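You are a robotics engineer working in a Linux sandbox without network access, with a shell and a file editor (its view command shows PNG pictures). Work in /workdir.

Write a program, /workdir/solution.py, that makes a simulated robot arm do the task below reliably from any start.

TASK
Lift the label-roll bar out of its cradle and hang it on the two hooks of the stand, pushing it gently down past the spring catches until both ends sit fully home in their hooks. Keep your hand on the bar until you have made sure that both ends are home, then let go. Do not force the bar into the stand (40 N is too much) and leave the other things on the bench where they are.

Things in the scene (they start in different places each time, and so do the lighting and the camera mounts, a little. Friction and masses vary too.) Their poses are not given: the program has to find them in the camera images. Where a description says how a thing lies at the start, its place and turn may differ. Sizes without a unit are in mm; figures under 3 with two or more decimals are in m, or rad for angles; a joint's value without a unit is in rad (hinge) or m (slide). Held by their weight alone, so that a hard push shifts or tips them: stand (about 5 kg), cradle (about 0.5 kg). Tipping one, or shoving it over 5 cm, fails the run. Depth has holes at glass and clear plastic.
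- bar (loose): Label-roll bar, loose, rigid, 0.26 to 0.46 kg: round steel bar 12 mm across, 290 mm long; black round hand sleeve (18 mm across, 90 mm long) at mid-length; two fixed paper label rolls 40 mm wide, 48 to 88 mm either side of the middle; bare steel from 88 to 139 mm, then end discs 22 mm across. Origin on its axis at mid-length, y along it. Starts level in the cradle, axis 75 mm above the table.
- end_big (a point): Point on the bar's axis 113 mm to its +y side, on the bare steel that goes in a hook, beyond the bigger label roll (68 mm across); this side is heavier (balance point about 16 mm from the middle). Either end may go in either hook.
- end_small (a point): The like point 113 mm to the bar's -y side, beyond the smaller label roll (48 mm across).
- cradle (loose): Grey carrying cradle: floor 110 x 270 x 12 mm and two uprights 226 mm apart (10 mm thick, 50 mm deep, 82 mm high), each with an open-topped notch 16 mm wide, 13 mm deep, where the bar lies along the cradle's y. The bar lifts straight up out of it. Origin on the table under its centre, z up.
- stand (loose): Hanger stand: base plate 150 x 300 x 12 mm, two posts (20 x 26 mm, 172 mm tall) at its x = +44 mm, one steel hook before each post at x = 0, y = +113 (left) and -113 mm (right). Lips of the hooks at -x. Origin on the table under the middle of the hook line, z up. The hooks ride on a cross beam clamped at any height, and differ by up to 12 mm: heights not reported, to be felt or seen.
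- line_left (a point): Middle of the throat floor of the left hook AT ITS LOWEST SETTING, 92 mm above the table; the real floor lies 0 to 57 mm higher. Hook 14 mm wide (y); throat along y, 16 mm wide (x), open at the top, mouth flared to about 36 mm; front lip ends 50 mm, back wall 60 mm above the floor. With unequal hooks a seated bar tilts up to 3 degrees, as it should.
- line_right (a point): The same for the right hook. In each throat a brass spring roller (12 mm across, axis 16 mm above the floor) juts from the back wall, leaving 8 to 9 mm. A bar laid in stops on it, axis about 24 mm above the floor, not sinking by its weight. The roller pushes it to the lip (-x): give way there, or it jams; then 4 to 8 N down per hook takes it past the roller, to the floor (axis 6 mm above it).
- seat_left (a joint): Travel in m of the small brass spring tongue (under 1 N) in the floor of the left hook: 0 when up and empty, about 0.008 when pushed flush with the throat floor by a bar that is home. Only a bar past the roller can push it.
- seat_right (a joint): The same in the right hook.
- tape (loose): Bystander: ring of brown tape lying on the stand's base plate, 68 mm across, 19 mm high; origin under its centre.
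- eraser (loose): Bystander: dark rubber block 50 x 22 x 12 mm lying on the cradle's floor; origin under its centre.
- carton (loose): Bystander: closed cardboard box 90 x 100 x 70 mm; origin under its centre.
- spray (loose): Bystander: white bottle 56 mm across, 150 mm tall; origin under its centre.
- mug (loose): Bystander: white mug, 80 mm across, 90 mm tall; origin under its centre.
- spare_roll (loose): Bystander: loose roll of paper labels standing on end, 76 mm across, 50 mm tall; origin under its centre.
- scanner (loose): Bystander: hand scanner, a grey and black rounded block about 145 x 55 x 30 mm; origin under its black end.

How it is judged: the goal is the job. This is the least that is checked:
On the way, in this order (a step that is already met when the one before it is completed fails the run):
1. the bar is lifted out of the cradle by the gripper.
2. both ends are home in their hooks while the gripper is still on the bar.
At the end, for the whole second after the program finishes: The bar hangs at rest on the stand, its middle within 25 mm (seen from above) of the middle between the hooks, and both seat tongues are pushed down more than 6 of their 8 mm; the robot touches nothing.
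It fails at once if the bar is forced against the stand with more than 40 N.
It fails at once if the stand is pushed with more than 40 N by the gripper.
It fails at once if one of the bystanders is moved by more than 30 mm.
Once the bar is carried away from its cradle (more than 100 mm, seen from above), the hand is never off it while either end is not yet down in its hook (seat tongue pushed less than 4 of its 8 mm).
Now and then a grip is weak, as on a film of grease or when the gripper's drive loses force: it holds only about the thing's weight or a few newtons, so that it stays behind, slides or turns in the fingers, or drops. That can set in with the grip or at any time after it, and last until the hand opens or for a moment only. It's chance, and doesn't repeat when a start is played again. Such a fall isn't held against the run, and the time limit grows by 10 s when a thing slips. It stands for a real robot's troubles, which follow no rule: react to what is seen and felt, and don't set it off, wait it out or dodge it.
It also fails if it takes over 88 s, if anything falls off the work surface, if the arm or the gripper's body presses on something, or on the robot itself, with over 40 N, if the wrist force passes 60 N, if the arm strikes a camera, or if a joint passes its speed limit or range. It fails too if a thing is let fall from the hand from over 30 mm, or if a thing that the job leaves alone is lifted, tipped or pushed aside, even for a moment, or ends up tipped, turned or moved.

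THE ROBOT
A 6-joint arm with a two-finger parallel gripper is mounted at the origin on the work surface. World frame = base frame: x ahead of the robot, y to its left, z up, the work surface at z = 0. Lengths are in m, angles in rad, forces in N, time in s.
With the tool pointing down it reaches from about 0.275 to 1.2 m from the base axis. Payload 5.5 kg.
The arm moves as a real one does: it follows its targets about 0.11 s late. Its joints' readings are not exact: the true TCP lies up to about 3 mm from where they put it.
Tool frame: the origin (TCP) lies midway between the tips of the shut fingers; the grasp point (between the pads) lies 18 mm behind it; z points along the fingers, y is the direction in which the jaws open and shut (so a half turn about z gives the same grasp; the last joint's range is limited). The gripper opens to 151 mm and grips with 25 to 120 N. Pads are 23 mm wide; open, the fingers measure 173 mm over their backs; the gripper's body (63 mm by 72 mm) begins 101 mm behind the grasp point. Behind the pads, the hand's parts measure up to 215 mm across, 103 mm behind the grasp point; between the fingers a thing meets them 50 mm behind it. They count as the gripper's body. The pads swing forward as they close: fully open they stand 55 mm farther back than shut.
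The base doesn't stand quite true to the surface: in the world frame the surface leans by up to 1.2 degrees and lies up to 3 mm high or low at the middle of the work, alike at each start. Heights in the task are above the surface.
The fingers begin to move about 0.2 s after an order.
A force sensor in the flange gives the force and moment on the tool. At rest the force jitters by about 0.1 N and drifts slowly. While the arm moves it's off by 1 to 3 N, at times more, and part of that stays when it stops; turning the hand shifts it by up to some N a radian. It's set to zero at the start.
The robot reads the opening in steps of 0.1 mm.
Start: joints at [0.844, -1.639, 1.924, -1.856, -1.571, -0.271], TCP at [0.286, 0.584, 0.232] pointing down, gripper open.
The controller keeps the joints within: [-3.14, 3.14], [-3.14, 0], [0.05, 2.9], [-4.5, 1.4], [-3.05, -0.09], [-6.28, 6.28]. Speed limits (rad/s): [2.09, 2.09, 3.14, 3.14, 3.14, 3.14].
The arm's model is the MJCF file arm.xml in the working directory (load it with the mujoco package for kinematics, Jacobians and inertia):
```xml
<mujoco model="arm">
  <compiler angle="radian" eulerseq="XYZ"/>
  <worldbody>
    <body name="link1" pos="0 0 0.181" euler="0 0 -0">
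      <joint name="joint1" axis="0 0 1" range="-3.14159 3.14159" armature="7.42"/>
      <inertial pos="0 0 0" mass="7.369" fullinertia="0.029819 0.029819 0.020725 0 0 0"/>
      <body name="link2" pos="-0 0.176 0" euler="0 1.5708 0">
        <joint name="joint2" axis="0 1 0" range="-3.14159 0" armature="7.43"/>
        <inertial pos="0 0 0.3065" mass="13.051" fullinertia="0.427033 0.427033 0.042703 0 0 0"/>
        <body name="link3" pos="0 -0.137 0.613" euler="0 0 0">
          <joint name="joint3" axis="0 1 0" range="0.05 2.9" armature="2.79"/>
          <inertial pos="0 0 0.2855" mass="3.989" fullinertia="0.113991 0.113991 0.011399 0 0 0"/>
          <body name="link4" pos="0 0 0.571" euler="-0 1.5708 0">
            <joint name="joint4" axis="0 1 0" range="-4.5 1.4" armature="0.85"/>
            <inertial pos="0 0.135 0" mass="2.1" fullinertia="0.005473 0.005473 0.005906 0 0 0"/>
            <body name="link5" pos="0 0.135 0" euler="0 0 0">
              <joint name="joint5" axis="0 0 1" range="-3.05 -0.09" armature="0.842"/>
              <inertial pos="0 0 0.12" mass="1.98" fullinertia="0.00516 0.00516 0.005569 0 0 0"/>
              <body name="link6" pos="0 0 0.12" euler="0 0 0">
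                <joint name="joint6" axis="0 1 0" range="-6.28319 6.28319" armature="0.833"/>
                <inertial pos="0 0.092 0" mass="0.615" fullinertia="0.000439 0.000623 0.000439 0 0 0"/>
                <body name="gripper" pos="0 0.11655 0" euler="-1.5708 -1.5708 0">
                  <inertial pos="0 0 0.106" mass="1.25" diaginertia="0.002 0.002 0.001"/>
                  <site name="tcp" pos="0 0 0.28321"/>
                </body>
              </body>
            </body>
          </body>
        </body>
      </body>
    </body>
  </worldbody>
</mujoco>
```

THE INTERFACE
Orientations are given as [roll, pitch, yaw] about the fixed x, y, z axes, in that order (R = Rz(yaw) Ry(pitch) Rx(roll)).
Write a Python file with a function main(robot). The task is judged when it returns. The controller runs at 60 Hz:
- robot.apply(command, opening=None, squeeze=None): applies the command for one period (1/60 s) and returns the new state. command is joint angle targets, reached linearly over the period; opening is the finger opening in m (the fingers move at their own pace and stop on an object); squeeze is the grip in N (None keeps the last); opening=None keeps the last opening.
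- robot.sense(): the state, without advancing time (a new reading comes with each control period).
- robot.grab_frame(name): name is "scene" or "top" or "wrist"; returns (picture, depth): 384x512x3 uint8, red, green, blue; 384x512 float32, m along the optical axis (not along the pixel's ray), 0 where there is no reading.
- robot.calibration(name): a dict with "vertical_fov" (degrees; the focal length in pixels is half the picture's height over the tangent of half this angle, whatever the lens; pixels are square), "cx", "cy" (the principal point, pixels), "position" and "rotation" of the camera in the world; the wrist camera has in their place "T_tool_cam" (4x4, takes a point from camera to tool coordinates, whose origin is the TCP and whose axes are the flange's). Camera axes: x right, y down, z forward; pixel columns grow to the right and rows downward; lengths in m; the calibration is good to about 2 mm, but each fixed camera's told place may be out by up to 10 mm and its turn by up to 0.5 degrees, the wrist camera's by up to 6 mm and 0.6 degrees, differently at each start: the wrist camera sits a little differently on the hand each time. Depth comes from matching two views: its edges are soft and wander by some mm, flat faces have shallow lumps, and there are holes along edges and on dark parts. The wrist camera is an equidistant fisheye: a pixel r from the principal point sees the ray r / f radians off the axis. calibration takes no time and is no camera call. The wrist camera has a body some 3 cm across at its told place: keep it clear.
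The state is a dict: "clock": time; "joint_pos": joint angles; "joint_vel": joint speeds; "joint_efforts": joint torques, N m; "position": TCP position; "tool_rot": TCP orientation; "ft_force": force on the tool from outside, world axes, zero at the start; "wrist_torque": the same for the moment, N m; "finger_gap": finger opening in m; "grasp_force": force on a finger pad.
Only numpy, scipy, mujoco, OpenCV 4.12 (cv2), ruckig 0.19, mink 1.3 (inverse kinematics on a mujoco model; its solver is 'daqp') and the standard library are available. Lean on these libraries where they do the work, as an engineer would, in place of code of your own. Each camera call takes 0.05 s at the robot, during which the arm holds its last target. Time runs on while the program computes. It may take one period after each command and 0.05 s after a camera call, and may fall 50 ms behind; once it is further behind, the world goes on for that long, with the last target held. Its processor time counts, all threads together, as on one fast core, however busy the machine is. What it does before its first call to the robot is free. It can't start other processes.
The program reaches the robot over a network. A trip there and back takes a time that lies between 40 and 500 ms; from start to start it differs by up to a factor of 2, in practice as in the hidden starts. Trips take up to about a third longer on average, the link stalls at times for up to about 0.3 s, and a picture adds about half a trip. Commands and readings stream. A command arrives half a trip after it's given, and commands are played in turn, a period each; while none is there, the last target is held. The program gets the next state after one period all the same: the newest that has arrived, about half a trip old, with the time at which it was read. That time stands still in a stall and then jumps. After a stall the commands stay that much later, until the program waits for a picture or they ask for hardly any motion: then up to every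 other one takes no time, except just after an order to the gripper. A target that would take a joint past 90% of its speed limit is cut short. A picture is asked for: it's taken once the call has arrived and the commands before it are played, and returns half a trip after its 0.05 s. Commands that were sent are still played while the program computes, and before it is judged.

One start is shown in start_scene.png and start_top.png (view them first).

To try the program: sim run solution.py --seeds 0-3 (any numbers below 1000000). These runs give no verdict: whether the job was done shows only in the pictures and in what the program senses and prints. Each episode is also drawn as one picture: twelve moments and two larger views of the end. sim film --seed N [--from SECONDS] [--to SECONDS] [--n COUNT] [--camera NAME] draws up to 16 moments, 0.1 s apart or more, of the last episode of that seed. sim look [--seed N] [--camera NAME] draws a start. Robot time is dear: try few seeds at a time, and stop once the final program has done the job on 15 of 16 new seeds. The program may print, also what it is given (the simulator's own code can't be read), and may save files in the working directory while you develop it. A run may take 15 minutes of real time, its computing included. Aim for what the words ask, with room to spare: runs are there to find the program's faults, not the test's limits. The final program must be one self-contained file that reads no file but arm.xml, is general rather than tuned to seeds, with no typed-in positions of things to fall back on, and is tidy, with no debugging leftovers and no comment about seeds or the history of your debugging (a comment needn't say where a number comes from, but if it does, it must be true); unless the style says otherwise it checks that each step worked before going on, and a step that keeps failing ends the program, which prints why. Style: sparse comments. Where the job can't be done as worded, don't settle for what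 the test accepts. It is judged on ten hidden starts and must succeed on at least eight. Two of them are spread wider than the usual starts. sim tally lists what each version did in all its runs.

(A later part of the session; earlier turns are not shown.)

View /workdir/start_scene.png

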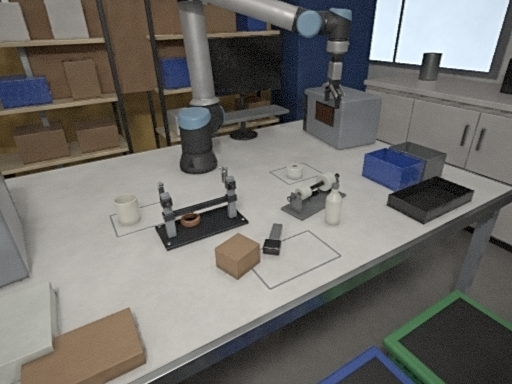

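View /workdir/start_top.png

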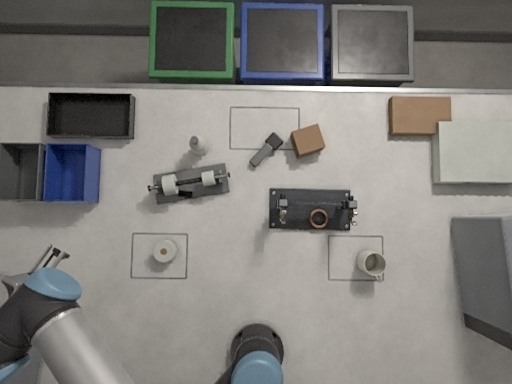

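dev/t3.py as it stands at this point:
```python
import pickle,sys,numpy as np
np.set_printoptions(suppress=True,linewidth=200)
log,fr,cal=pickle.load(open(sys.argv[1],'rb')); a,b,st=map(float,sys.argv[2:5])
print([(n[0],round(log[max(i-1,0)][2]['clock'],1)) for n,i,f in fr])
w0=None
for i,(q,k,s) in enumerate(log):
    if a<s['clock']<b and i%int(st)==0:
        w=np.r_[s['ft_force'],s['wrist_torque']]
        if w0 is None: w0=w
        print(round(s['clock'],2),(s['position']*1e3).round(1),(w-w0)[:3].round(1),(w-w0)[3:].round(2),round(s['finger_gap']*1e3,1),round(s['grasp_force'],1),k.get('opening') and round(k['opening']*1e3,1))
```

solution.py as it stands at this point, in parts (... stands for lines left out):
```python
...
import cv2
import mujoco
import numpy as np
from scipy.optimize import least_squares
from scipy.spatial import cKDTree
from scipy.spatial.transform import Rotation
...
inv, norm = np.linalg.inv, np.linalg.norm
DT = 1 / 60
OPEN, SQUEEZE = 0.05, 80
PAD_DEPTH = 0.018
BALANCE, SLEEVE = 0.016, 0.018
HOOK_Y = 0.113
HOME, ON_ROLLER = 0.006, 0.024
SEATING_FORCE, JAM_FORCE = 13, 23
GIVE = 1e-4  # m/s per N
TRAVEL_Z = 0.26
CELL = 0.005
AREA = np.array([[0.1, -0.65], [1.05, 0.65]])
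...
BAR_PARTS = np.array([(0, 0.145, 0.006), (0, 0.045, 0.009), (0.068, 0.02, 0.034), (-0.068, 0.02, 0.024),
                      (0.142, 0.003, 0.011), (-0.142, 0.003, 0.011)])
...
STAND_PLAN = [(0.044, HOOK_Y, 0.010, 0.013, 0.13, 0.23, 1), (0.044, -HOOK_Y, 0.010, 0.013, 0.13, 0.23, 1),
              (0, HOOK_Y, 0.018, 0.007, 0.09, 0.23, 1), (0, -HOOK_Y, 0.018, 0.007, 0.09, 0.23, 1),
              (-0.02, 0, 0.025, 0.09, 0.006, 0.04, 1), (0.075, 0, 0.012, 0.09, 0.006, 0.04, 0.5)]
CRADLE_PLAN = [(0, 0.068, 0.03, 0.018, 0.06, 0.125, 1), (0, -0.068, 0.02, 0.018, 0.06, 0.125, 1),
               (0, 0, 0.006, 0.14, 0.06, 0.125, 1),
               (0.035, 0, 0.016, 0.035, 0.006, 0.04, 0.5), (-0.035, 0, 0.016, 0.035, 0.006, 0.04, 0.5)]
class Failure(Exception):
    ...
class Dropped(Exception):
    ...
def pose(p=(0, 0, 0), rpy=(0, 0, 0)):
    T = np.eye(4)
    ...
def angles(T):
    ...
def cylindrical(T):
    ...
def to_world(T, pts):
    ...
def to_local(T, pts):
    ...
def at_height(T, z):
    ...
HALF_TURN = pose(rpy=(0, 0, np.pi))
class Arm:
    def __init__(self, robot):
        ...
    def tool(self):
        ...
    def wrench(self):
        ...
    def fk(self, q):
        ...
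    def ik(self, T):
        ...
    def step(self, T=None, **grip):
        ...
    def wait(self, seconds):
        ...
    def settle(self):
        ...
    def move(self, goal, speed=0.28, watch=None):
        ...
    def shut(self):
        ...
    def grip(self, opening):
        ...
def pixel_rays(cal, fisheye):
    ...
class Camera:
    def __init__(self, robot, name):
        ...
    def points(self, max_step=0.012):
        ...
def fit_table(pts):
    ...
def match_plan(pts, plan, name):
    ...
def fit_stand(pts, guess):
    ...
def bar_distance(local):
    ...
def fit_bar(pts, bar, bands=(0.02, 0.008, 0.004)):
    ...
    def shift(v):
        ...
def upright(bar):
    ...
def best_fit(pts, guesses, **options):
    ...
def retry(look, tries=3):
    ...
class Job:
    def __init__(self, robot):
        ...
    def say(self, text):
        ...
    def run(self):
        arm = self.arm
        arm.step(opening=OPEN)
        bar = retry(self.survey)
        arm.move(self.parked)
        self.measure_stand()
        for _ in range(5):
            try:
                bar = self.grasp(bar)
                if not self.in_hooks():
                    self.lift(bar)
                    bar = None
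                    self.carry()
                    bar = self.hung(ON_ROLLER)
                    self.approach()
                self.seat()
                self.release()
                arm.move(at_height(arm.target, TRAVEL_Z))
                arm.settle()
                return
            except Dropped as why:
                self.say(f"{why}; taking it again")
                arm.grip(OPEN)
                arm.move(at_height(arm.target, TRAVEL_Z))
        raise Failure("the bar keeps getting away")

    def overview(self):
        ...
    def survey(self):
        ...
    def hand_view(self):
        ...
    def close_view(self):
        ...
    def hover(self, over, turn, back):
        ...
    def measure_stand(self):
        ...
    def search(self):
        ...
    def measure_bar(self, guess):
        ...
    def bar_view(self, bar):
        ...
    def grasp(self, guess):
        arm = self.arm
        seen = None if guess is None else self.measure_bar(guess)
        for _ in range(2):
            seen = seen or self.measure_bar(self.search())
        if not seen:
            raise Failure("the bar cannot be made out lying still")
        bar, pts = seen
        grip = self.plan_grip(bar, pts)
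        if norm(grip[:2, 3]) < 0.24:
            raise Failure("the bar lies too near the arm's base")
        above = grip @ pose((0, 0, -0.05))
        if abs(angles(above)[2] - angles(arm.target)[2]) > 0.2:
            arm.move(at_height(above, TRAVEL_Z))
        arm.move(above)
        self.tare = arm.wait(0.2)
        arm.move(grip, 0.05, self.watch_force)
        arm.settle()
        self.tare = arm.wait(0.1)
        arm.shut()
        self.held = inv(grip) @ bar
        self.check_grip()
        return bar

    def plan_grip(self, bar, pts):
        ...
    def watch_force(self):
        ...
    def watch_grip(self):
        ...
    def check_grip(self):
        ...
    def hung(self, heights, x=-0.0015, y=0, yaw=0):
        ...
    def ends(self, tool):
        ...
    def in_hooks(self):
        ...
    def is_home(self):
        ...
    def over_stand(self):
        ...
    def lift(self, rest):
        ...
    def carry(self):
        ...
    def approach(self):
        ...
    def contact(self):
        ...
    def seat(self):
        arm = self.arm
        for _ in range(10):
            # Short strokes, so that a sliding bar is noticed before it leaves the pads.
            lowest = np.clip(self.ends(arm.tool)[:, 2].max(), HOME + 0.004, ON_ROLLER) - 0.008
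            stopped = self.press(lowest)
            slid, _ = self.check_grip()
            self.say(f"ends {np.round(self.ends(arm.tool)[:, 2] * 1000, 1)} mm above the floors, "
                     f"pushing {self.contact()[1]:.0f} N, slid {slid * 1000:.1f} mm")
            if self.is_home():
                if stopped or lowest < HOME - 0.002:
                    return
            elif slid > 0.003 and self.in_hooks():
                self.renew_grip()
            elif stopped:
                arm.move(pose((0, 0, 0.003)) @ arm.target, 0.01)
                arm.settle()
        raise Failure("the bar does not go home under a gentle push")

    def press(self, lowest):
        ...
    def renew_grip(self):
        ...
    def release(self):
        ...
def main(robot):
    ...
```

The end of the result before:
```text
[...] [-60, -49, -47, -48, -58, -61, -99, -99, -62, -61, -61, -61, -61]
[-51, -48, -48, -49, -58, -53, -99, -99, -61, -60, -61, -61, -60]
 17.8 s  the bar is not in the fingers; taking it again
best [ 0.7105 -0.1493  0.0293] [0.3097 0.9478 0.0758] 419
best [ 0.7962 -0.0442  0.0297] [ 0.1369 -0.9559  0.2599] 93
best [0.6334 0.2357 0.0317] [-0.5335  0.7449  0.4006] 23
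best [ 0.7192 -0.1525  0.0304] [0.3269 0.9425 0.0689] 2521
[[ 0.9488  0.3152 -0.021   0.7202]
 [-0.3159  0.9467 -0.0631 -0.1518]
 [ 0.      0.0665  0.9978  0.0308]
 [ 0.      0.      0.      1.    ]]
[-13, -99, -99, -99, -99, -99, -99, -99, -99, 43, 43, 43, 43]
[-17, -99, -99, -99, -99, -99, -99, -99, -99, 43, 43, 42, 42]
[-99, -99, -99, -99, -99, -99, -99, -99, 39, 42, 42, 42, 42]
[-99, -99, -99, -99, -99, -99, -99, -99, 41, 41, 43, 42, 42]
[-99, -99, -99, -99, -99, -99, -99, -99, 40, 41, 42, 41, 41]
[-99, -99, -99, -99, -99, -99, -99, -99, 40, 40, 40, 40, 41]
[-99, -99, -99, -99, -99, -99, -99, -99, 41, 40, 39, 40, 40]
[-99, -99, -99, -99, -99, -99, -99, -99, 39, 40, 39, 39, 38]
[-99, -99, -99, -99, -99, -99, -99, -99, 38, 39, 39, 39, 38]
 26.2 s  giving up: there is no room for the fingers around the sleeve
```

```bash
cd /workdir; sim run solution.py --seeds 100-107
```

```text
seed 100: ran (38.27 s, 0.84 s of it while the program computed)
  peaks (forces smoothed over 0.04 s; joint_speed as a share of its limit): {'wrist_N': 13.14, 'joint_speed': 0.76}
  printed:
      6.5 s  hook floors [113.4 117.7] mm above the table
     29.0 s  ends [14.9 16.9] mm above the floors, pushing 3 N, slid 0.1 mm
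     31.7 s  ends [8.8 8.4] mm above the floors, pushing 0 N, slid 0.1 mm
     34.0 s  ends [6. 6.] mm above the floors, pushing 17 N, slid 0.1 mm
     35.6 s  let go; ends [6.3 6. ] mm above the floors, both home
seed 101: ran (41.96 s, 0.82 s of it while the program computed)
  peaks (forces smoothed over 0.04 s; joint_speed as a share of its limit): {'wrist_N': 14.67, 'joint_speed': 0.76}
  printed:
      7.7 s  hook floors [102.   98.5] mm above the table
     29.5 s  ends [12.9 20.2] mm above the floors, pushing 4 N, slid 0.0 mm
     32.3 s  ends [15.2  7.6] mm above the floors, pushing 1 N, slid 0.1 mm
     35.0 s  ends [6.5 7.8] mm above the floors, pushing 1 N, slid 0.1 mm
     37.5 s  ends [5.3 5.3] mm above the floors, pushing 17 N, slid 0.1 mm
     39.2 s  let go; ends [5.6 5.4] mm above the floors, both home
seed 102: ran (39.97 s, 0.82 s of it while the program computed)
  peaks (forces smoothed over 0.04 s; joint_speed as a share of its limit): {'wrist_N': 14.8, 'joint_speed': 0.76}
  printed:
      6.4 s  hook floors [100.5 101.4] mm above the table
     29.6 s  ends [14.6 17.9] mm above the floors, pushing 3 N, slid 0.1 mm
     32.3 s  ends [10.7  8.2] mm above the floors, pushing -1 N, slid 0.1 mm
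     35.6 s  ends [5.5 5.5] mm above the floors, pushing 17 N, slid 0.1 mm
     37.2 s  let go; ends [5.8 5.7] mm above the floors, both home
seed 103: ran (40.15 s, 0.81 s of it while the program computed)
  peaks (forces smoothed over 0.04 s; joint_speed as a share of its limit): {'wrist_N': 14.49, 'joint_speed': 0.72}
  printed:
      8.5 s  hook floors [137.8 136.7] mm above the table
     30.3 s  ends [15.1 17.3] mm above the floors, pushing 5 N, slid 0.3 mm
     33.0 s  ends [9.8 8. ] mm above the floors, pushing -1 N, slid 0.2 mm
     36.0 s  ends [5.3 5.4] mm above the floors, pushing 17 N, slid 0.2 mm
     37.5 s  let go; ends [5.6 5.7] mm above the floors, both home
seed 104: ran (36.46 s, 0.82 s of it while the program computed)
  peaks (forces smoothed over 0.04 s; joint_speed as a share of its limit): {'wrist_N': 13.21, 'joint_speed': 0.75}
  printed:
      6.4 s  hook floors [113.2 120.2] mm above the table
     27.3 s  ends [14.8 17.1] mm above the floors, pushing 2 N, slid 0.1 mm
     29.9 s  ends [8.9 8.4] mm above the floors, pushing -2 N, slid 0.1 mm
     32.4 s  ends [5.7 5.6] mm above the floors, pushing 16 N, slid 0.1 mm
     33.9 s  let go; ends [6.  6.1] mm above the floors, both home
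seed 105: ran (37.55 s, 0.85 s of it while the program computed)
  peaks (forces smoothed over 0.04 s; joint_speed as a share of its limit): {'wrist_N': 12.75, 'joint_speed': 0.75}
  printed:
      6.0 s  hook floors [106.1 109.3] mm above the table
     28.1 s  ends [14.4 17.2] mm above the floors, pushing 2 N, slid 0.3 mm
     30.7 s  ends [9.6 7.8] mm above the floors, pushing -3 N, slid 0.1 mm
     33.6 s  ends [5.6 5.4] mm above the floors, pushing 16 N, slid 0.2 mm
     35.0 s  let go; ends [5.8 5.7] mm above the floors, both home
seed 106: ran (40.71 s, 0.82 s of it while the program computed)
  peaks (forces smoothed over 0.04 s; joint_speed as a share of its limit): {'wrist_N': 11.58, 'joint_speed': 0.76}
  printed:
      7.9 s  hook floors [131.5 124.3] mm above the table
     29.0 s  ends [11.1 22.6] mm above the floors, pushing 5 N, slid 0.2 mm
     31.7 s  ends [15.   8.1] mm above the floors, pushing -3 N, slid 0.1 mm
     34.4 s  ends [6.2 7.5] mm above the floors, pushing 2 N, slid 0.1 mm
     36.8 s  ends [5.5 4.9] mm above the floors, pushing 16 N, slid 0.1 mm
     38.2 s  let go; ends [5.8 5.4] mm above the floors, both home
seed 107: ran (36.82 s, 0.82 s of it while the program computed)
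  peaks (forces smoothed over 0.04 s; joint_speed as a share of its limit): {'wrist_N': 12.32, 'joint_speed': 0.75}
  printed:
      6.2 s  hook floors [103.8 105.7] mm above the table
     27.9 s  ends [14.8 17.1] mm above the floors, pushing 1 N, slid 0.2 mm
     30.4 s  ends [9.  8.3] mm above the floors, pushing -3 N, slid 0.2 mm
     32.8 s  ends [6.  5.6] mm above the floors, pushing 16 N, slid 0.1 mm
     34.2 s  let go; ends [6.2 6. ] mm above the floors, both home
seed 100 drawn, picture: /workdir/pics/film_28_100.png
seed 101 drawn, picture: /workdir/pics/film_28_101.png
seed 102 drawn, picture: /workdir/pics/film_28_102.png
seed 103 drawn, picture: /workdir/pics/film_28_103.png
seed 104 drawn, picture: /workdir/pics/film_28_104.png
seed 105 drawn, picture: /workdir/pics/film_28_105.png
seed 106 drawn, picture: /workdir/pics/film_28_106.png
seed 107 drawn, picture: /workdir/pics/film_28_107.png
8 run
```

```bash
cd /workdir; . dev/t.sh; t lift 0 0.0176 -999 12; t carry 30 0.0177 -999 106 | tee dev/o.txt; python3 - <<'E'
import pickle,re,numpy as np
log,fr,cal=pickle.load(open(re.search(r'/workdir/dev/log\S+',open('dev/o.txt').read())[0],'rb'))
g=np.array([(l[2]['clock'],l[2]['grasp_force'],l[2]['finger_gap']) for l in log])
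for t in range(17,int(g[-1,0])): k=(g[:,0]>=t)&(g[:,0]<t+1); print((t,round(float(g[k,1].min()),1),round(float(g[k,2].max()*1e3))),end=' ')
E
```

```text
seed 12: ran (54.29 s, 1.0 s of it while the program computed)
  peaks (forces smoothed over 0.04 s; joint_speed as a share of its limit): {'wrist_N': 12.34, 'joint_speed': 0.75}
  printed:
      8.0 s  hook floors [108.3 115.2] mm above the table
    FAULT 16.0167
     19.1 s  the grip is weak, so the bar was put back; taking it again
     42.3 s  ends [14.  18.8] mm above the floors, pushing 4 N, slid 0.2 mm
     45.1 s  ends [12.6  7.6] mm above the floors, pushing 0 N, slid 0.3 mm
     48.9 s  ends [5.1 5. ] mm above the floors, pushing 12 N, slid 0.1 mm
     49.9 s  ends [5.  5.2] mm above the floors, pushing 17 N, slid 0.2 mm
     51.5 s  let go; ends [5.2 5.3] mm above the floors, both home
    /workdir/dev/log_497625.pkl
seed 12 drawn, picture: /workdir/pics/film_29_12.png
1 run
seed 106: ran (64.33 s, 0.96 s of it while the program computed)
  peaks (forces smoothed over 0.04 s; joint_speed as a share of its limit): {'wrist_N': 13.15, 'joint_speed': 0.76}
  printed:
      7.9 s  hook floors [131.5 124.3] mm above the table
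    FAULT 18.8417
     28.8 s  ends [13.  23.4] mm above the floors, pushing 1 N, slid 1.7 mm
     32.2 s  ends [ 5.6 22.6] mm above the floors, pushing 10 N, slid 1.8 mm
     35.5 s  ends [ 5.6 22.3] mm above the floors, pushing 11 N, slid 3.0 mm
     35.5 s  the bar slides in the fingers; gripping anew with one finger kept on it
     45.8 s  ends [ 5.5 22.2] mm above the floors, pushing 8 N, slid 3.2 mm
     45.8 s  the bar slides in the fingers; gripping anew with one finger kept on it
     55.7 s  ends [ 5.4 14.5] mm above the floors, pushing 4 N, slid 0.2 mm
     58.4 s  ends [5.4 5.9] mm above the floors, pushing 3 N, slid 0.3 mm
     60.3 s  ends [5.2 4.6] mm above the floors, pushing 17 N, slid 0.2 mm
     61.7 s  let go; ends [5.4 5.2] mm above the floors, both home
    /workdir/dev/log_486688.pkl
seed 106 drawn, picture: /workdir/pics/film_30_106.png
1 run
(17, 87.0, 11) (18, 87.1, 11) (19, 2.4, 18) (20, 2.4, 18) (21, 2.4, 18) (22, 2.4, 18) (23, 2.4, 18) (24, 2.4, 18) (25, 2.4, 18) (26, 2.5, 18) (27, 2.9, 18) (28, 2.6, 18) (29, 2.4, 18) (30, 3.1, 18) (31, 3.2, 18) (32, 3.3, 18) (33, 3.3, 18) (34, 3.4, 18) (35, 3.4, 18) (36, 2.7, 20) (37, 3.2, 28) (38, 3.0, 30) (39, 3.6, 26) (40, 8.2, 17) (41, 37.1, 15) (42, 37.0, 15) (43, 37.0, 15) (44, 37.0, 16) (45, 36.8, 16) (46, 21.2, 17) (47, 3.4, 26) (48, 3.2, 30) (49, 3.6, 28) (50, 4.0, 18) (51, 9.3, 17) (52, 81.8, 12) (53, 82.0, 12) (54, 81.7, 12) (55, 81.8, 12) (56, 81.9, 12) (57, 82.1, 12) (58, 82.8, 12) (59, 82.9, 12) (60, 0.0, 50) (61, 0.0, 50)
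```

```bash
cd /workdir; python3 dev/t3.py dev/log_486688.pkl 39.5 53 12
```

```text
[('t', 0.0), ('w', 4.6), ('w', 7.7), ('w', 10.2), ('w', 10.9), ('w', 15.3), ('w', 16.5), ('w', 18.1), ('w', 20.3), ('w', 21.3), ('w', 22.3), ('w', 28.6), ('w', 31.9), ('w', 35.3), ('w', 41.9), ('w', 45.5), ('w', 52.2), ('w', 55.5), ('w', 58.2), ('w', 60.0), ('w', 61.4)]
39.62 [ 496.3 -159.9  128.9] [0. 0. 0.] [0. 0. 0.] 20.1 3.7 17.0
39.82 [ 497.1 -159.5  128.9] [0.  0.1 0.3] [ 0.03 -0.08 -0.01] 18.4 3.8 17.0
40.02 [ 497.4 -159.4  129. ] [1.4 1.1 0.9] [ 0.46 -0.51 -0.06] 17.3 9.5 17.0
40.23 [ 497.4 -159.4  129. ] [1.5 1.  0.8] [ 0.44 -0.51 -0.06] 17.3 9.5 17.3
40.42 [ 497.4 -159.4  129. ] [1.1 1.  0.9] [ 0.43 -0.45 -0.06] 17.3 9.5 16.8
40.62 [ 497.4 -159.4  129. ] [1.1 0.9 0.3] [ 0.39 -0.48 -0.07] 17.3 8.2 14.9
40.83 [ 497.4 -159.4  129. ] [1.4 0.8 0.7] [ 0.42 -0.47 -0.06] 17.3 8.9 12.9
40.97 [ 497.4 -159.4  129.1] [0.1 1.5 3.7] [ 0.81  0.04 -0.03] 16.5 22.4 11.0
41.23 [ 497.4 -159.4  129.3] [1.4 0.8 0.5] [ 0.37 -0.47  0.01] 14.8 47.4 0
41.42 [ 497.4 -159.4  129.4] [ 1.9  0.5 -1.6] [ 0.09 -0.89 -0.01] 14.8 47.2 None
41.62 [ 497.4 -159.4  129.6] [ 1.6  1.3 -1.3] [ 0.34 -0.65 -0.03] 15.4 37.1 None
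41.74 [ 497.4 -159.4  129.6] [ 1.7  0.8 -1.6] [ 0.3  -0.69 -0.02] 15.4 37.1 None
42.37 [ 497.4 -159.4  129.6] [ 1.8  1.  -1.5] [ 0.31 -0.69 -0.03] 15.4 37.1 None
42.42 [ 497.4 -159.4  129.6] [ 1.7  0.9 -1.3] [ 0.29 -0.7  -0.03] 15.4 37.1 None
42.77 [ 497.4 -159.4  129.6] [0.8 0.9 0.1] [ 0.29 -0.2   0.02] 15.4 37.1 None
42.95 [ 497.4 -159.4  129.5] [-0.7  1.   1.7] [0.4  0.29 0.07] 15.4 37.0 None
43.17 [ 497.4 -159.3  129.3] [-1.6  0.8  2.4] [0.23 0.63 0.11] 15.5 37.1 None
43.38 [ 497.5 -159.3  129.1] [-2.5  0.4  2.1] [0.01 0.93 0.16] 15.5 37.0 None
43.58 [ 497.5 -159.3  128.8] [-3.1 -0.1  2.4] [-0.15  1.16  0.19] 15.5 37.1 None
43.77 [ 497.5 -159.2  128.6] [-3.4 -0.3  2.4] [-0.26  1.32  0.21] 15.5 37.1 None
43.96 [ 497.5 -159.2  128.3] [-3.4 -0.6  2.8] [-0.36  1.47  0.24] 15.5 37.1 None
44.17 [ 497.4 -159.1  128.1] [-3.5 -0.5  2.3] [-0.41  1.59  0.27] 15.5 37.1 None
44.37 [ 497.4 -159.   127.8] [-3.7 -0.7  2.4] [-0.48  1.7   0.27] 15.5 37.1 None
44.56 [ 497.4 -159.   127.6] [-3.9 -0.9  2.1] [-0.53  1.79  0.29] 15.6 37.1 None
44.74 [ 497.4 -159.   127.4] [-4.3 -0.7  2. ] [-0.57  1.88  0.3 ] 15.6 37.1 None
44.98 [ 497.4 -158.9  127.1] [-4.4 -0.9  2. ] [-0.62  1.96  0.31] 15.6 37.1 None
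45.17 [ 497.4 -158.8  126.8] [-4.7 -0.8  2. ] [-0.64  2.02  0.32] 15.6 37.1 None
45.37 [ 497.4 -158.8  126.6] [-5.1 -0.7  1.9] [-0.67  2.07  0.33] 15.6 37.1 None
45.76 [ 497.3 -158.8  126.3] [-5.2 -0.4  1.9] [-0.7   2.08  0.32] 15.6 37.1 None
45.98 [ 497.2 -158.8  126.4] [-2.   0.8  0. ] [-0.26  0.74  0.12] 15.6 36.9 None
46.15 [ 497.1 -158.9  126.4] [ 0.6  1.5 -1.1] [ 0.   -0.28 -0.03] 15.6 36.8 None
46.38 [ 497.1 -158.9  126.4] [ 0.7  1.8 -1.3] [ 0.07 -0.35 -0.06] 15.6 36.8 None
46.58 [ 497.1 -158.9  126.4] [ 0.7  1.3 -1.2] [ 0.07 -0.3  -0.05] 15.6 36.8 None
46.77 [ 497.1 -158.8  126.4] [ 0.5  1.6 -1. ] [ 0.09 -0.24 -0.05] 15.6 36.8 17.5
46.97 [ 497.1 -158.9  126.4] [ 0.3  1.8 -1.5] [ 0.05 -0.22 -0.06] 16.3 25.6 19.6
47.17 [ 496.8 -159.   126.3] [ 0.2  1.3 -2.8] [-0.25 -0.12 -0.06] 18.3 3.8 21.6
47.37 [ 495.9 -159.4  126.3] [-0.6  0.4 -2.9] [-0.42  0.1  -0.03] 20.3 3.5 23.7
47.58 [ 495.  -159.9  126.2] [-0.1  0.8 -2.2] [-0.39 -0.02 -0.05] 22.4 3.6 25.7
47.77 [ 494.1 -160.3  126.4] [-0.3  0.9 -2.8] [-0.31  0.03 -0.05] 24.4 3.6 27.8
47.96 [ 493.1 -160.6  126.7] [ 0.3  1.1 -2.7] [-0.08 -0.   -0.06] 26.4 3.8 29.8
48.16 [ 492.2 -161.   126.9] [-0.4  1.3 -3. ] [ 0.02  0.06 -0.07] 28.4 3.8 30.0
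48.38 [ 491.5 -161.4  127.2] [-0.9  1.3 -3. ] [-0.01  0.26 -0.04] 30.0 3.5 30.0
48.57 [ 491.5 -161.4  127.4] [-0.6  1.7 -3. ] [ 0.1   0.15 -0.06] 30.0 3.7 28.3
48.76 [ 491.7 -161.2  127.7] [-0.9  2.1 -2.8] [ 0.16  0.21 -0.04] 29.8 3.6 26.4
48.98 [ 492.5 -160.8  127.9] [-0.6  1.4 -3.1] [ 0.13  0.23 -0.05] 27.8 3.6 24.6
49.17 [ 493.3 -160.4  128.2] [-0.7  1.1 -3.1] [ 0.1   0.19 -0.06] 26.0 3.6 22.7
49.38 [ 494.2 -160.   128.5] [-0.2  1.5 -3.5] [ 0.1   0.17 -0.05] 24.2 3.6 20.9
49.57 [ 495.  -159.6  128.6] [-0.9  1.8 -2.9] [ 0.19  0.14 -0.06] 22.3 3.7 19.0
49.77 [ 495.9 -159.2  128.6] [-0.7  1.5 -2.8] [ 0.16  0.27 -0.04] 20.4 3.6 17.2
49.97 [ 496.6 -158.8  128.6] [-0.1  1.8 -1.7] [ 0.25  0.15 -0.06] 18.7 3.7 17.0
50.17 [ 497.  -158.6  128.7] [ 0.8  3.  -1.3] [ 0.7  -0.3  -0.13] 17.3 9.6 17.0
50.38 [ 497.  -158.6  128.7] [ 0.5  2.7 -1.3] [ 0.67 -0.25 -0.13] 17.3 9.6 17.0
50.58 [ 497.  -158.6  128.7] [ 0.2  2.7 -1.1] [ 0.64 -0.17 -0.1 ] 17.3 9.6 17.3
50.77 [ 497.  -158.6  128.7] [ 0.4  2.7 -1.1] [ 0.61 -0.2  -0.11] 17.3 8.3 16.0
50.97 [ 497.  -158.6  128.7] [ 0.6  2.7 -1.2] [ 0.61 -0.19 -0.11] 17.3 8.3 14.1
51.15 [ 497.  -158.7  128.7] [-0.3  3.   1.1] [ 0.85  0.14 -0.06] 16.3 23.8 12.1
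51.36 [ 497.1 -158.7  129. ] [0.1 2.8 0.1] [ 0.77  0.02 -0.04] 15.0 45.0 10.2
51.58 [ 497.1 -158.7  129.3] [ 0.6  2.7 -1.2] [ 0.51 -0.25 -0.02] 13.4 67.1 None
51.77 [ 497.1 -158.8  129.5] [-0.5  3.   0.5] [0.7  0.11 0.04] 12.4 81.7 None
51.98 [ 497.1 -158.8  129.4] [-0.4  2.8  0.5] [0.7  0.1  0.03] 12.4 81.8 None
52.17 [ 497.1 -158.8  129.4] [-0.4  2.8  0.4] [0.7  0.1  0.03] 12.4 81.8 None
52.6 [ 497.1 -158.8  129.4] [-0.4  2.9  0.5] [0.69 0.1  0.03] 12.4 81.8 None
52.78 [ 497.1 -158.8  129.4] [-1.9  2.3  3.3] [0.72 0.83 0.16] 12.4 81.9 None
52.98 [ 497.2 -158.8  129.3] [-4.1  2.8  6. ] [0.89 1.7  0.23] 12.4 82.4 None
```

```bash
cd /workdir; python3 - <<'E'
s=open('solution.py').read()
def rep(a,b):
    global s
    assert s.count(a)==1,a
    s=s.replace(a,b)
rep('''        arm = self.arm
        for _ in range(10):
''','''        arm, slid = self.arm, 0
        for _ in range(10):
''')
rep("slid, _ = self.check_grip()","slid += self.check_grip()[0]")
rep('''slid > 0.003 and self.in_hooks():
                self.renew_grip()
''','''slid > 0.0025 and self.in_hooks():
                self.renew_grip()
                slid = 0
''')
open('solution.py','w').write(s)
E
sed -n '/^class Job/,$p' solution.py | sed -n '/def seat/,/def press/p'; sim run solution.py --seeds 200-207 | grep -v drawn
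```

```text
    def seat(self):
        arm, slid = self.arm, 0
        for _ in range(10):
            # Short strokes, so that a sliding bar is noticed before it leaves the pads.
            lowest = np.clip(self.ends(arm.tool)[:, 2].max(), HOME + 0.004, ON_ROLLER) - 0.008
            stopped = self.press(lowest)
            slid += self.check_grip()[0]
            self.say(f"ends {np.round(self.ends(arm.tool)[:, 2] * 1000, 1)} mm above the floors, "
                     f"pushing {self.contact()[1]:.0f} N, slid {slid * 1000:.1f} mm")
            if self.is_home():
                if stopped or lowest < HOME - 0.002:
                    return
            elif slid > 0.0025 and self.in_hooks():
                self.renew_grip()
                slid = 0
            elif stopped:
                arm.move(pose((0, 0, 0.003)) @ arm.target, 0.01)
                arm.settle()
        raise Failure("the bar does not go home under a gentle push")

    def press(self, lowest):
seed 200: ran (39.15 s, 0.83 s of it while the program computed)
  peaks (forces smoothed over 0.04 s; joint_speed as a share of its limit): {'wrist_N': 13.67, 'joint_speed': 0.75}
  printed:
      6.5 s  hook floors [114.2 112.5] mm above the table
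     27.4 s  ends [12.9 20. ] mm above the floors, pushing 3 N, slid 0.1 mm
     30.0 s  ends [14.8  7.7] mm above the floors, pushing -0 N, slid 0.2 mm
     32.9 s  ends [6.3 7.2] mm above the floors, pushing 1 N, slid 0.4 mm
     35.1 s  ends [5.9 5.3] mm above the floors, pushing 16 N, slid 0.6 mm
     36.6 s  let go; ends [6.1 5.8] mm above the floors, both home
seed 201: ran (37.78 s, 0.82 s of it while the program computed)
  peaks (forces smoothed over 0.04 s; joint_speed as a share of its limit): {'wrist_N': 13.49, 'joint_speed': 0.76}
  printed:
      6.4 s  hook floors [129.  131.3] mm above the table
     28.8 s  ends [15.9 15.7] mm above the floors, pushing 3 N, slid 0.1 mm
     31.5 s  ends [7.5 7.4] mm above the floors, pushing 1 N, slid 0.3 mm
     33.7 s  ends [5.5 5.8] mm above the floors, pushing 17 N, slid 0.4 mm
     35.2 s  let go; ends [5.9 6. ] mm above the floors, both home
seed 202: ran (38.05 s, 0.85 s of it while the program computed)
  peaks (forces smoothed over 0.04 s; joint_speed as a share of its limit): {'wrist_N': 12.76, 'joint_speed': 0.75}
  printed:
      6.5 s  hook floors [92.2 98.1] mm above the table
     28.3 s  ends [13.8 18.4] mm above the floors, pushing 2 N, slid 0.2 mm
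     30.9 s  ends [11.3  8.4] mm above the floors, pushing -2 N, slid 0.2 mm
     33.9 s  ends [6.1 6. ] mm above the floors, pushing 16 N, slid 0.4 mm
     35.4 s  let go; ends [6.6 5.9] mm above the floors, both home
seed 203: ran (38.23 s, 0.86 s of it while the program computed)
  peaks (forces smoothed over 0.04 s; joint_speed as a share of its limit): {'wrist_N': 12.44, 'joint_speed': 0.76}
  printed:
      6.5 s  hook floors [102.9 101.1] mm above the table
     29.1 s  ends [14.9 16.7] mm above the floors, pushing 3 N, slid 0.1 mm
     31.6 s  ends [8.5 8.1] mm above the floors, pushing -3 N, slid 0.2 mm
     34.2 s  ends [5.2 5.5] mm above the floors, pushing 16 N, slid 0.4 mm
     35.6 s  let go; ends [5.4 5.7] mm above the floors, both home
seed 204: ran (37.11 s, 0.82 s of it while the program computed)
  peaks (forces smoothed over 0.04 s; joint_speed as a share of its limit): {'wrist_N': 12.79, 'joint_speed': 0.75}
  printed:
      6.6 s  hook floors [127.8 126.3] mm above the table
     27.8 s  ends [14.5 17.8] mm above the floors, pushing 4 N, slid 0.3 mm
     30.3 s  ends [10.9  8.2] mm above the floors, pushing -1 N, slid 0.5 mm
     33.2 s  ends [5.6 5.6] mm above the floors, pushing 16 N, slid 0.6 mm
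     34.6 s  let go; ends [5.9 5.7] mm above the floors, both home
seed 205: ran (39.22 s, 0.79 s of it while the program computed)
  peaks (forces smoothed over 0.04 s; joint_speed as a share of its limit): {'wrist_N': 13.5, 'joint_speed': 0.76}
  printed:
      7.0 s  hook floors [ 95.2 105.2] mm above the table
     29.4 s  ends [15.5 16. ] mm above the floors, pushing 3 N, slid 0.2 mm
     32.1 s  ends [8.  7.7] mm above the floors, pushing 1 N, slid 0.4 mm
     34.6 s  ends [5.5 5.6] mm above the floors, pushing 16 N, slid 0.6 mm
     36.3 s  let go; ends [6.  5.9] mm above the floors, both home
seed 206: ran (41.07 s, 0.88 s of it while the program computed)
  peaks (forces smoothed over 0.04 s; joint_speed as a share of its limit): {'wrist_N': 13.38, 'joint_speed': 0.76}
  printed:
      6.9 s  hook floors [129.7 127. ] mm above the table
     29.4 s  ends [13.  19.6] mm above the floors, pushing 4 N, slid 0.1 mm
     32.0 s  ends [14.1  7.7] mm above the floors, pushing 1 N, slid 0.2 mm
     35.1 s  ends [6.  5.5] mm above the floors, pushing 2 N, slid 0.3 mm
     36.8 s  ends [5.7 5.2] mm above the floors, pushing 17 N, slid 0.4 mm
     38.4 s  let go; ends [5.9 5.8] mm above the floors, both home
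seed 207: ran (39.63 s, 0.85 s of it while the program computed)
  peaks (forces smoothed over 0.04 s; joint_speed as a share of its limit): {'wrist_N': 13.55, 'joint_speed': 0.75}
  printed:
      6.7 s  hook floors [107.2 115.8] mm above the table
     29.8 s  ends [15.1 16.9] mm above the floors, pushing 3 N, slid 0.3 mm
     32.6 s  ends [8.8 8.2] mm above the floors, pushing -2 N, slid 0.5 mm
     35.3 s  ends [5.8 5.7] mm above the floors, pushing 17 N, slid 0.6 mm
     36.9 s  let go; ends [6.2 6. ] mm above the floors, both home
8 run
```

```bash
cd /workdir; sim run solution.py --seeds 208-215 | grep -v drawn; sim tally solution.py; python3 - <<'E'
import cv2,glob,numpy as np
t=[]
for s in range(200,216):
    im=cv2.imread(glob.glob(f'pics/film_*_{s}.png')[0])
    a=im[70:190,50:250]; b=im[520:640,950:1150]
    t.append(np.hstack([cv2.resize(np.vstack([a,b]),(270,324)),cv2.resize(im[760:1030,240:420],(216,324))]))
cv2.imwrite('dev/a.png',np.vstack([np.hstack(t[i:i+4]) for i in range(0,16,4)]))
E
```

View /workdir/dev/a.png

```text
seed 208: ran (39.6 s, 0.97 s of it while the program computed)
  peaks (forces smoothed over 0.04 s; joint_speed as a share of its limit): {'wrist_N': 13.22, 'joint_speed': 0.76}
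  printed:
      6.3 s  hook floors [142.2 141.9] mm above the table
     28.2 s  ends [13.  19.6] mm above the floors, pushing 2 N, slid 0.2 mm
     31.2 s  ends [13.4  8. ] mm above the floors, pushing -0 N, slid 0.5 mm
     34.5 s  ends [6.  6.1] mm above the floors, pushing 9 N, slid 0.7 mm
     35.4 s  ends [5.9 5.9] mm above the floors, pushing 16 N, slid 0.8 mm
     37.1 s  let go; ends [6.2 6.3] mm above the floors, both home
seed 209: ran (41.17 s, 0.86 s of it while the program computed)
  peaks (forces smoothed over 0.04 s; joint_speed as a share of its limit): {'wrist_N': 15.43, 'joint_speed': 0.73}
  printed:
      8.7 s  hook floors [125.1 122.5] mm above the table
     31.3 s  ends [15.1 17. ] mm above the floors, pushing 4 N, slid 0.2 mm
     34.0 s  ends [9.1 8.1] mm above the floors, pushing -2 N, slid 0.2 mm
     36.9 s  ends [5.6 5.4] mm above the floors, pushing 17 N, slid 0.4 mm
     38.5 s  let go; ends [5.9 5.7] mm above the floors, both home
seed 210: ran (39.95 s, 0.92 s of it while the program computed)
  peaks (forces smoothed over 0.04 s; joint_speed as a share of its limit): {'wrist_N': 13.82, 'joint_speed': 0.76}
  printed:
      7.9 s  hook floors [103.8 105.3] mm above the table
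     30.3 s  ends [14.9 17.7] mm above the floors, pushing 3 N, slid 0.1 mm
     32.9 s  ends [10.2  8.3] mm above the floors, pushing -2 N, slid 0.2 mm
     35.7 s  ends [6.  5.4] mm above the floors, pushing 16 N, slid 0.3 mm
     37.3 s  let go; ends [6.2 5.8] mm above the floors, both home
seed 211: ran (37.54 s, 0.82 s of it while the program computed)
  peaks (forces smoothed over 0.04 s; joint_speed as a share of its limit): {'wrist_N': 13.94, 'joint_speed': 0.76}
  printed:
      6.3 s  hook floors [123.  128.9] mm above the table
     28.4 s  ends [14.9 17.1] mm above the floors, pushing 2 N, slid 0.2 mm
     31.0 s  ends [9.  8.6] mm above the floors, pushing -1 N, slid 0.4 mm
     33.3 s  ends [6.2 6. ] mm above the floors, pushing 17 N, slid 0.6 mm
     35.0 s  let go; ends [6.4 6.4] mm above the floors, both home
seed 212: ran (40.03 s, 0.81 s of it while the program computed)
  peaks (forces smoothed over 0.04 s; joint_speed as a share of its limit): {'wrist_N': 12.55, 'joint_speed': 0.75}
  printed:
      8.3 s  hook floors [117.9 117. ] mm above the table
     30.8 s  ends [15.  17.1] mm above the floors, pushing 2 N, slid 0.2 mm
     33.4 s  ends [8.9 8.7] mm above the floors, pushing -3 N, slid 0.3 mm
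     35.9 s  ends [5.7 5.6] mm above the floors, pushing 17 N, slid 0.5 mm
     37.4 s  let go; ends [5.9 5.9] mm above the floors, both home
seed 213: ran (49.17 s, 0.87 s of it while the program computed)
  peaks (forces smoothed over 0.04 s; joint_speed as a share of its limit): {'wrist_N': 12.93, 'joint_speed': 0.78}
  printed:
      7.0 s  hook floors [119.5 118.6] mm above the table
     19.5 s  the grip is weak, so the bar was put back; taking it again
     40.2 s  ends [14.9 17.4] mm above the floors, pushing 3 N, slid 0.1 mm
     42.8 s  ends [9.7 8.5] mm above the floors, pushing -2 N, slid 0.2 mm
     45.2 s  ends [6.  5.9] mm above the floors, pushing 16 N, slid 0.4 mm
     46.6 s  let go; ends [6.3 6.1] mm above the floors, both home
seed 214: ran (37.71 s, 0.92 s of it while the program computed)
  peaks (forces smoothed over 0.04 s; joint_speed as a share of its limit): {'wrist_N': 11.63, 'joint_speed': 0.76}
  printed:
      6.7 s  hook floors [114.6 116.2] mm above the table
     27.1 s  ends [13.  19.5] mm above the floors, pushing 4 N, slid 0.1 mm
     29.7 s  ends [13.4  7.9] mm above the floors, pushing 0 N, slid 0.1 mm
     32.9 s  ends [5.9 5.7] mm above the floors, pushing 11 N, slid 0.2 mm
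     33.8 s  ends [5.9 5.5] mm above the floors, pushing 17 N, slid 0.3 mm
     35.1 s  let go; ends [6.1 5.9] mm above the floors, both home
seed 215: ran (39.35 s, 0.81 s of it while the program computed)
  peaks (forces smoothed over 0.04 s; joint_speed as a share of its limit): {'wrist_N': 13.53, 'joint_speed': 0.75}
  printed:
      6.3 s  hook floors [101.7 105.9] mm above the table
     28.0 s  ends [13.  19.8] mm above the floors, pushing 4 N, slid 0.1 mm
     30.6 s  ends [14.2  8.1] mm above the floors, pushing 0 N, slid 0.2 mm
     33.7 s  ends [6.1 5.7] mm above the floors, pushing 2 N, slid 0.3 mm
     35.2 s  ends [5.8 5.6] mm above the floors, pushing 17 N, slid 0.5 mm
     36.7 s  let go; ends [6.2 5.5] mm above the floors, both home
8 run
versions 1-2: 9 runs
version 3, dev/run.py: 1 runs, on seeds 1; peak wrist force 19 N, highest fall 0 mm, largest shift of a thing to be left alone 0 mm
version 4, dev/run.py: 4 runs, on seeds 2-5; peak wrist force 14 N, highest fall 0 mm, largest shift of a thing to be left alone 0 mm
version 5, dev/f.py: 1 runs, on seeds 6; peak wrist force 19 N, highest fall 128 mm, largest shift of a thing to be left alone 2 mm
version 6, dev/f.py: 1 runs, on seeds 7; peak wrist force 13 N, highest fall 0 mm, largest shift of a thing to be left alone 0 mm
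version 7, dev/f.py: 1 runs, on seeds 8; peak wrist force 13 N, highest fall 0 mm, largest shift of a thing to be left alone 0 mm
version 8, dev/f.py: 1 runs, on seeds 9; peak wrist force 17 N, highest fall 32 mm, largest shift of a thing to be left alone 0 mm
version 9, dev/f.py: 1 runs, on seeds 10; peak wrist force 17 N, highest fall 69 mm, largest shift of a thing to be left alone 0 mm
version 10, dev/f.py: 1 runs, on seeds 11; peak wrist force 6 N, highest fall 102 mm, largest shift of a thing to be left alone 29 mm
version 11, solution.py: 8 runs, on seeds 100-107; peak wrist force 15 N, highest fall 0 mm, largest shift of a thing to be left alone 0 mm
version 12, dev/f.py: 1 runs, on seeds 12; peak wrist force 12 N, highest fall 0 mm, largest shift of a thing to be left alone 0 mm
version 13, dev/f.py: 1 runs, on seeds 106; peak wrist force 13 N, highest fall 0 mm, largest shift of a thing to be left alone 0 mm
version 14, solution.py as it stands: 16 runs, on seeds 200-215; peak wrist force 15 N, highest fall 0 mm, largest shift of a thing to be left alone 0 mm
```

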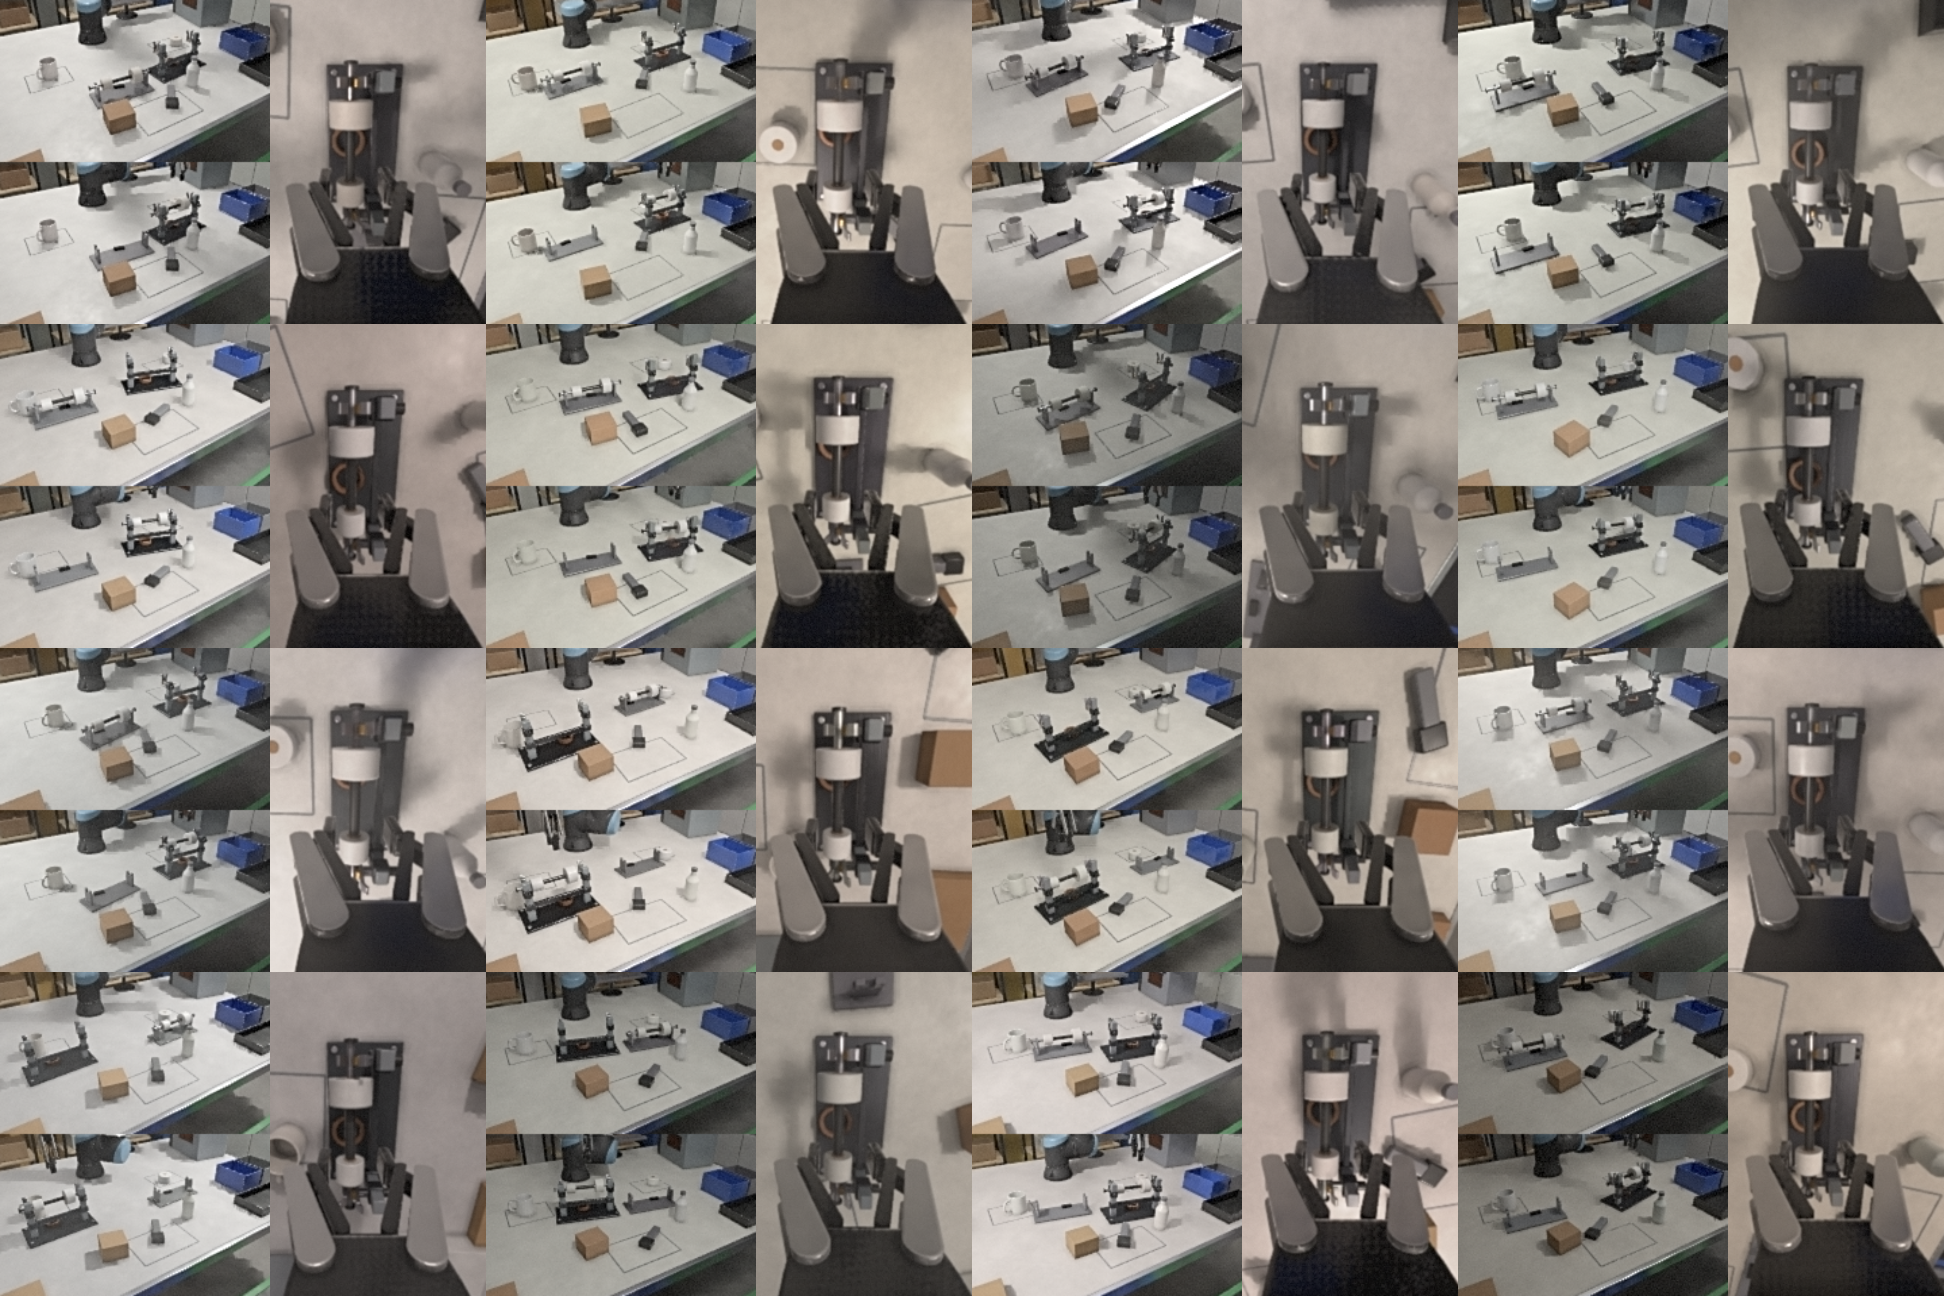

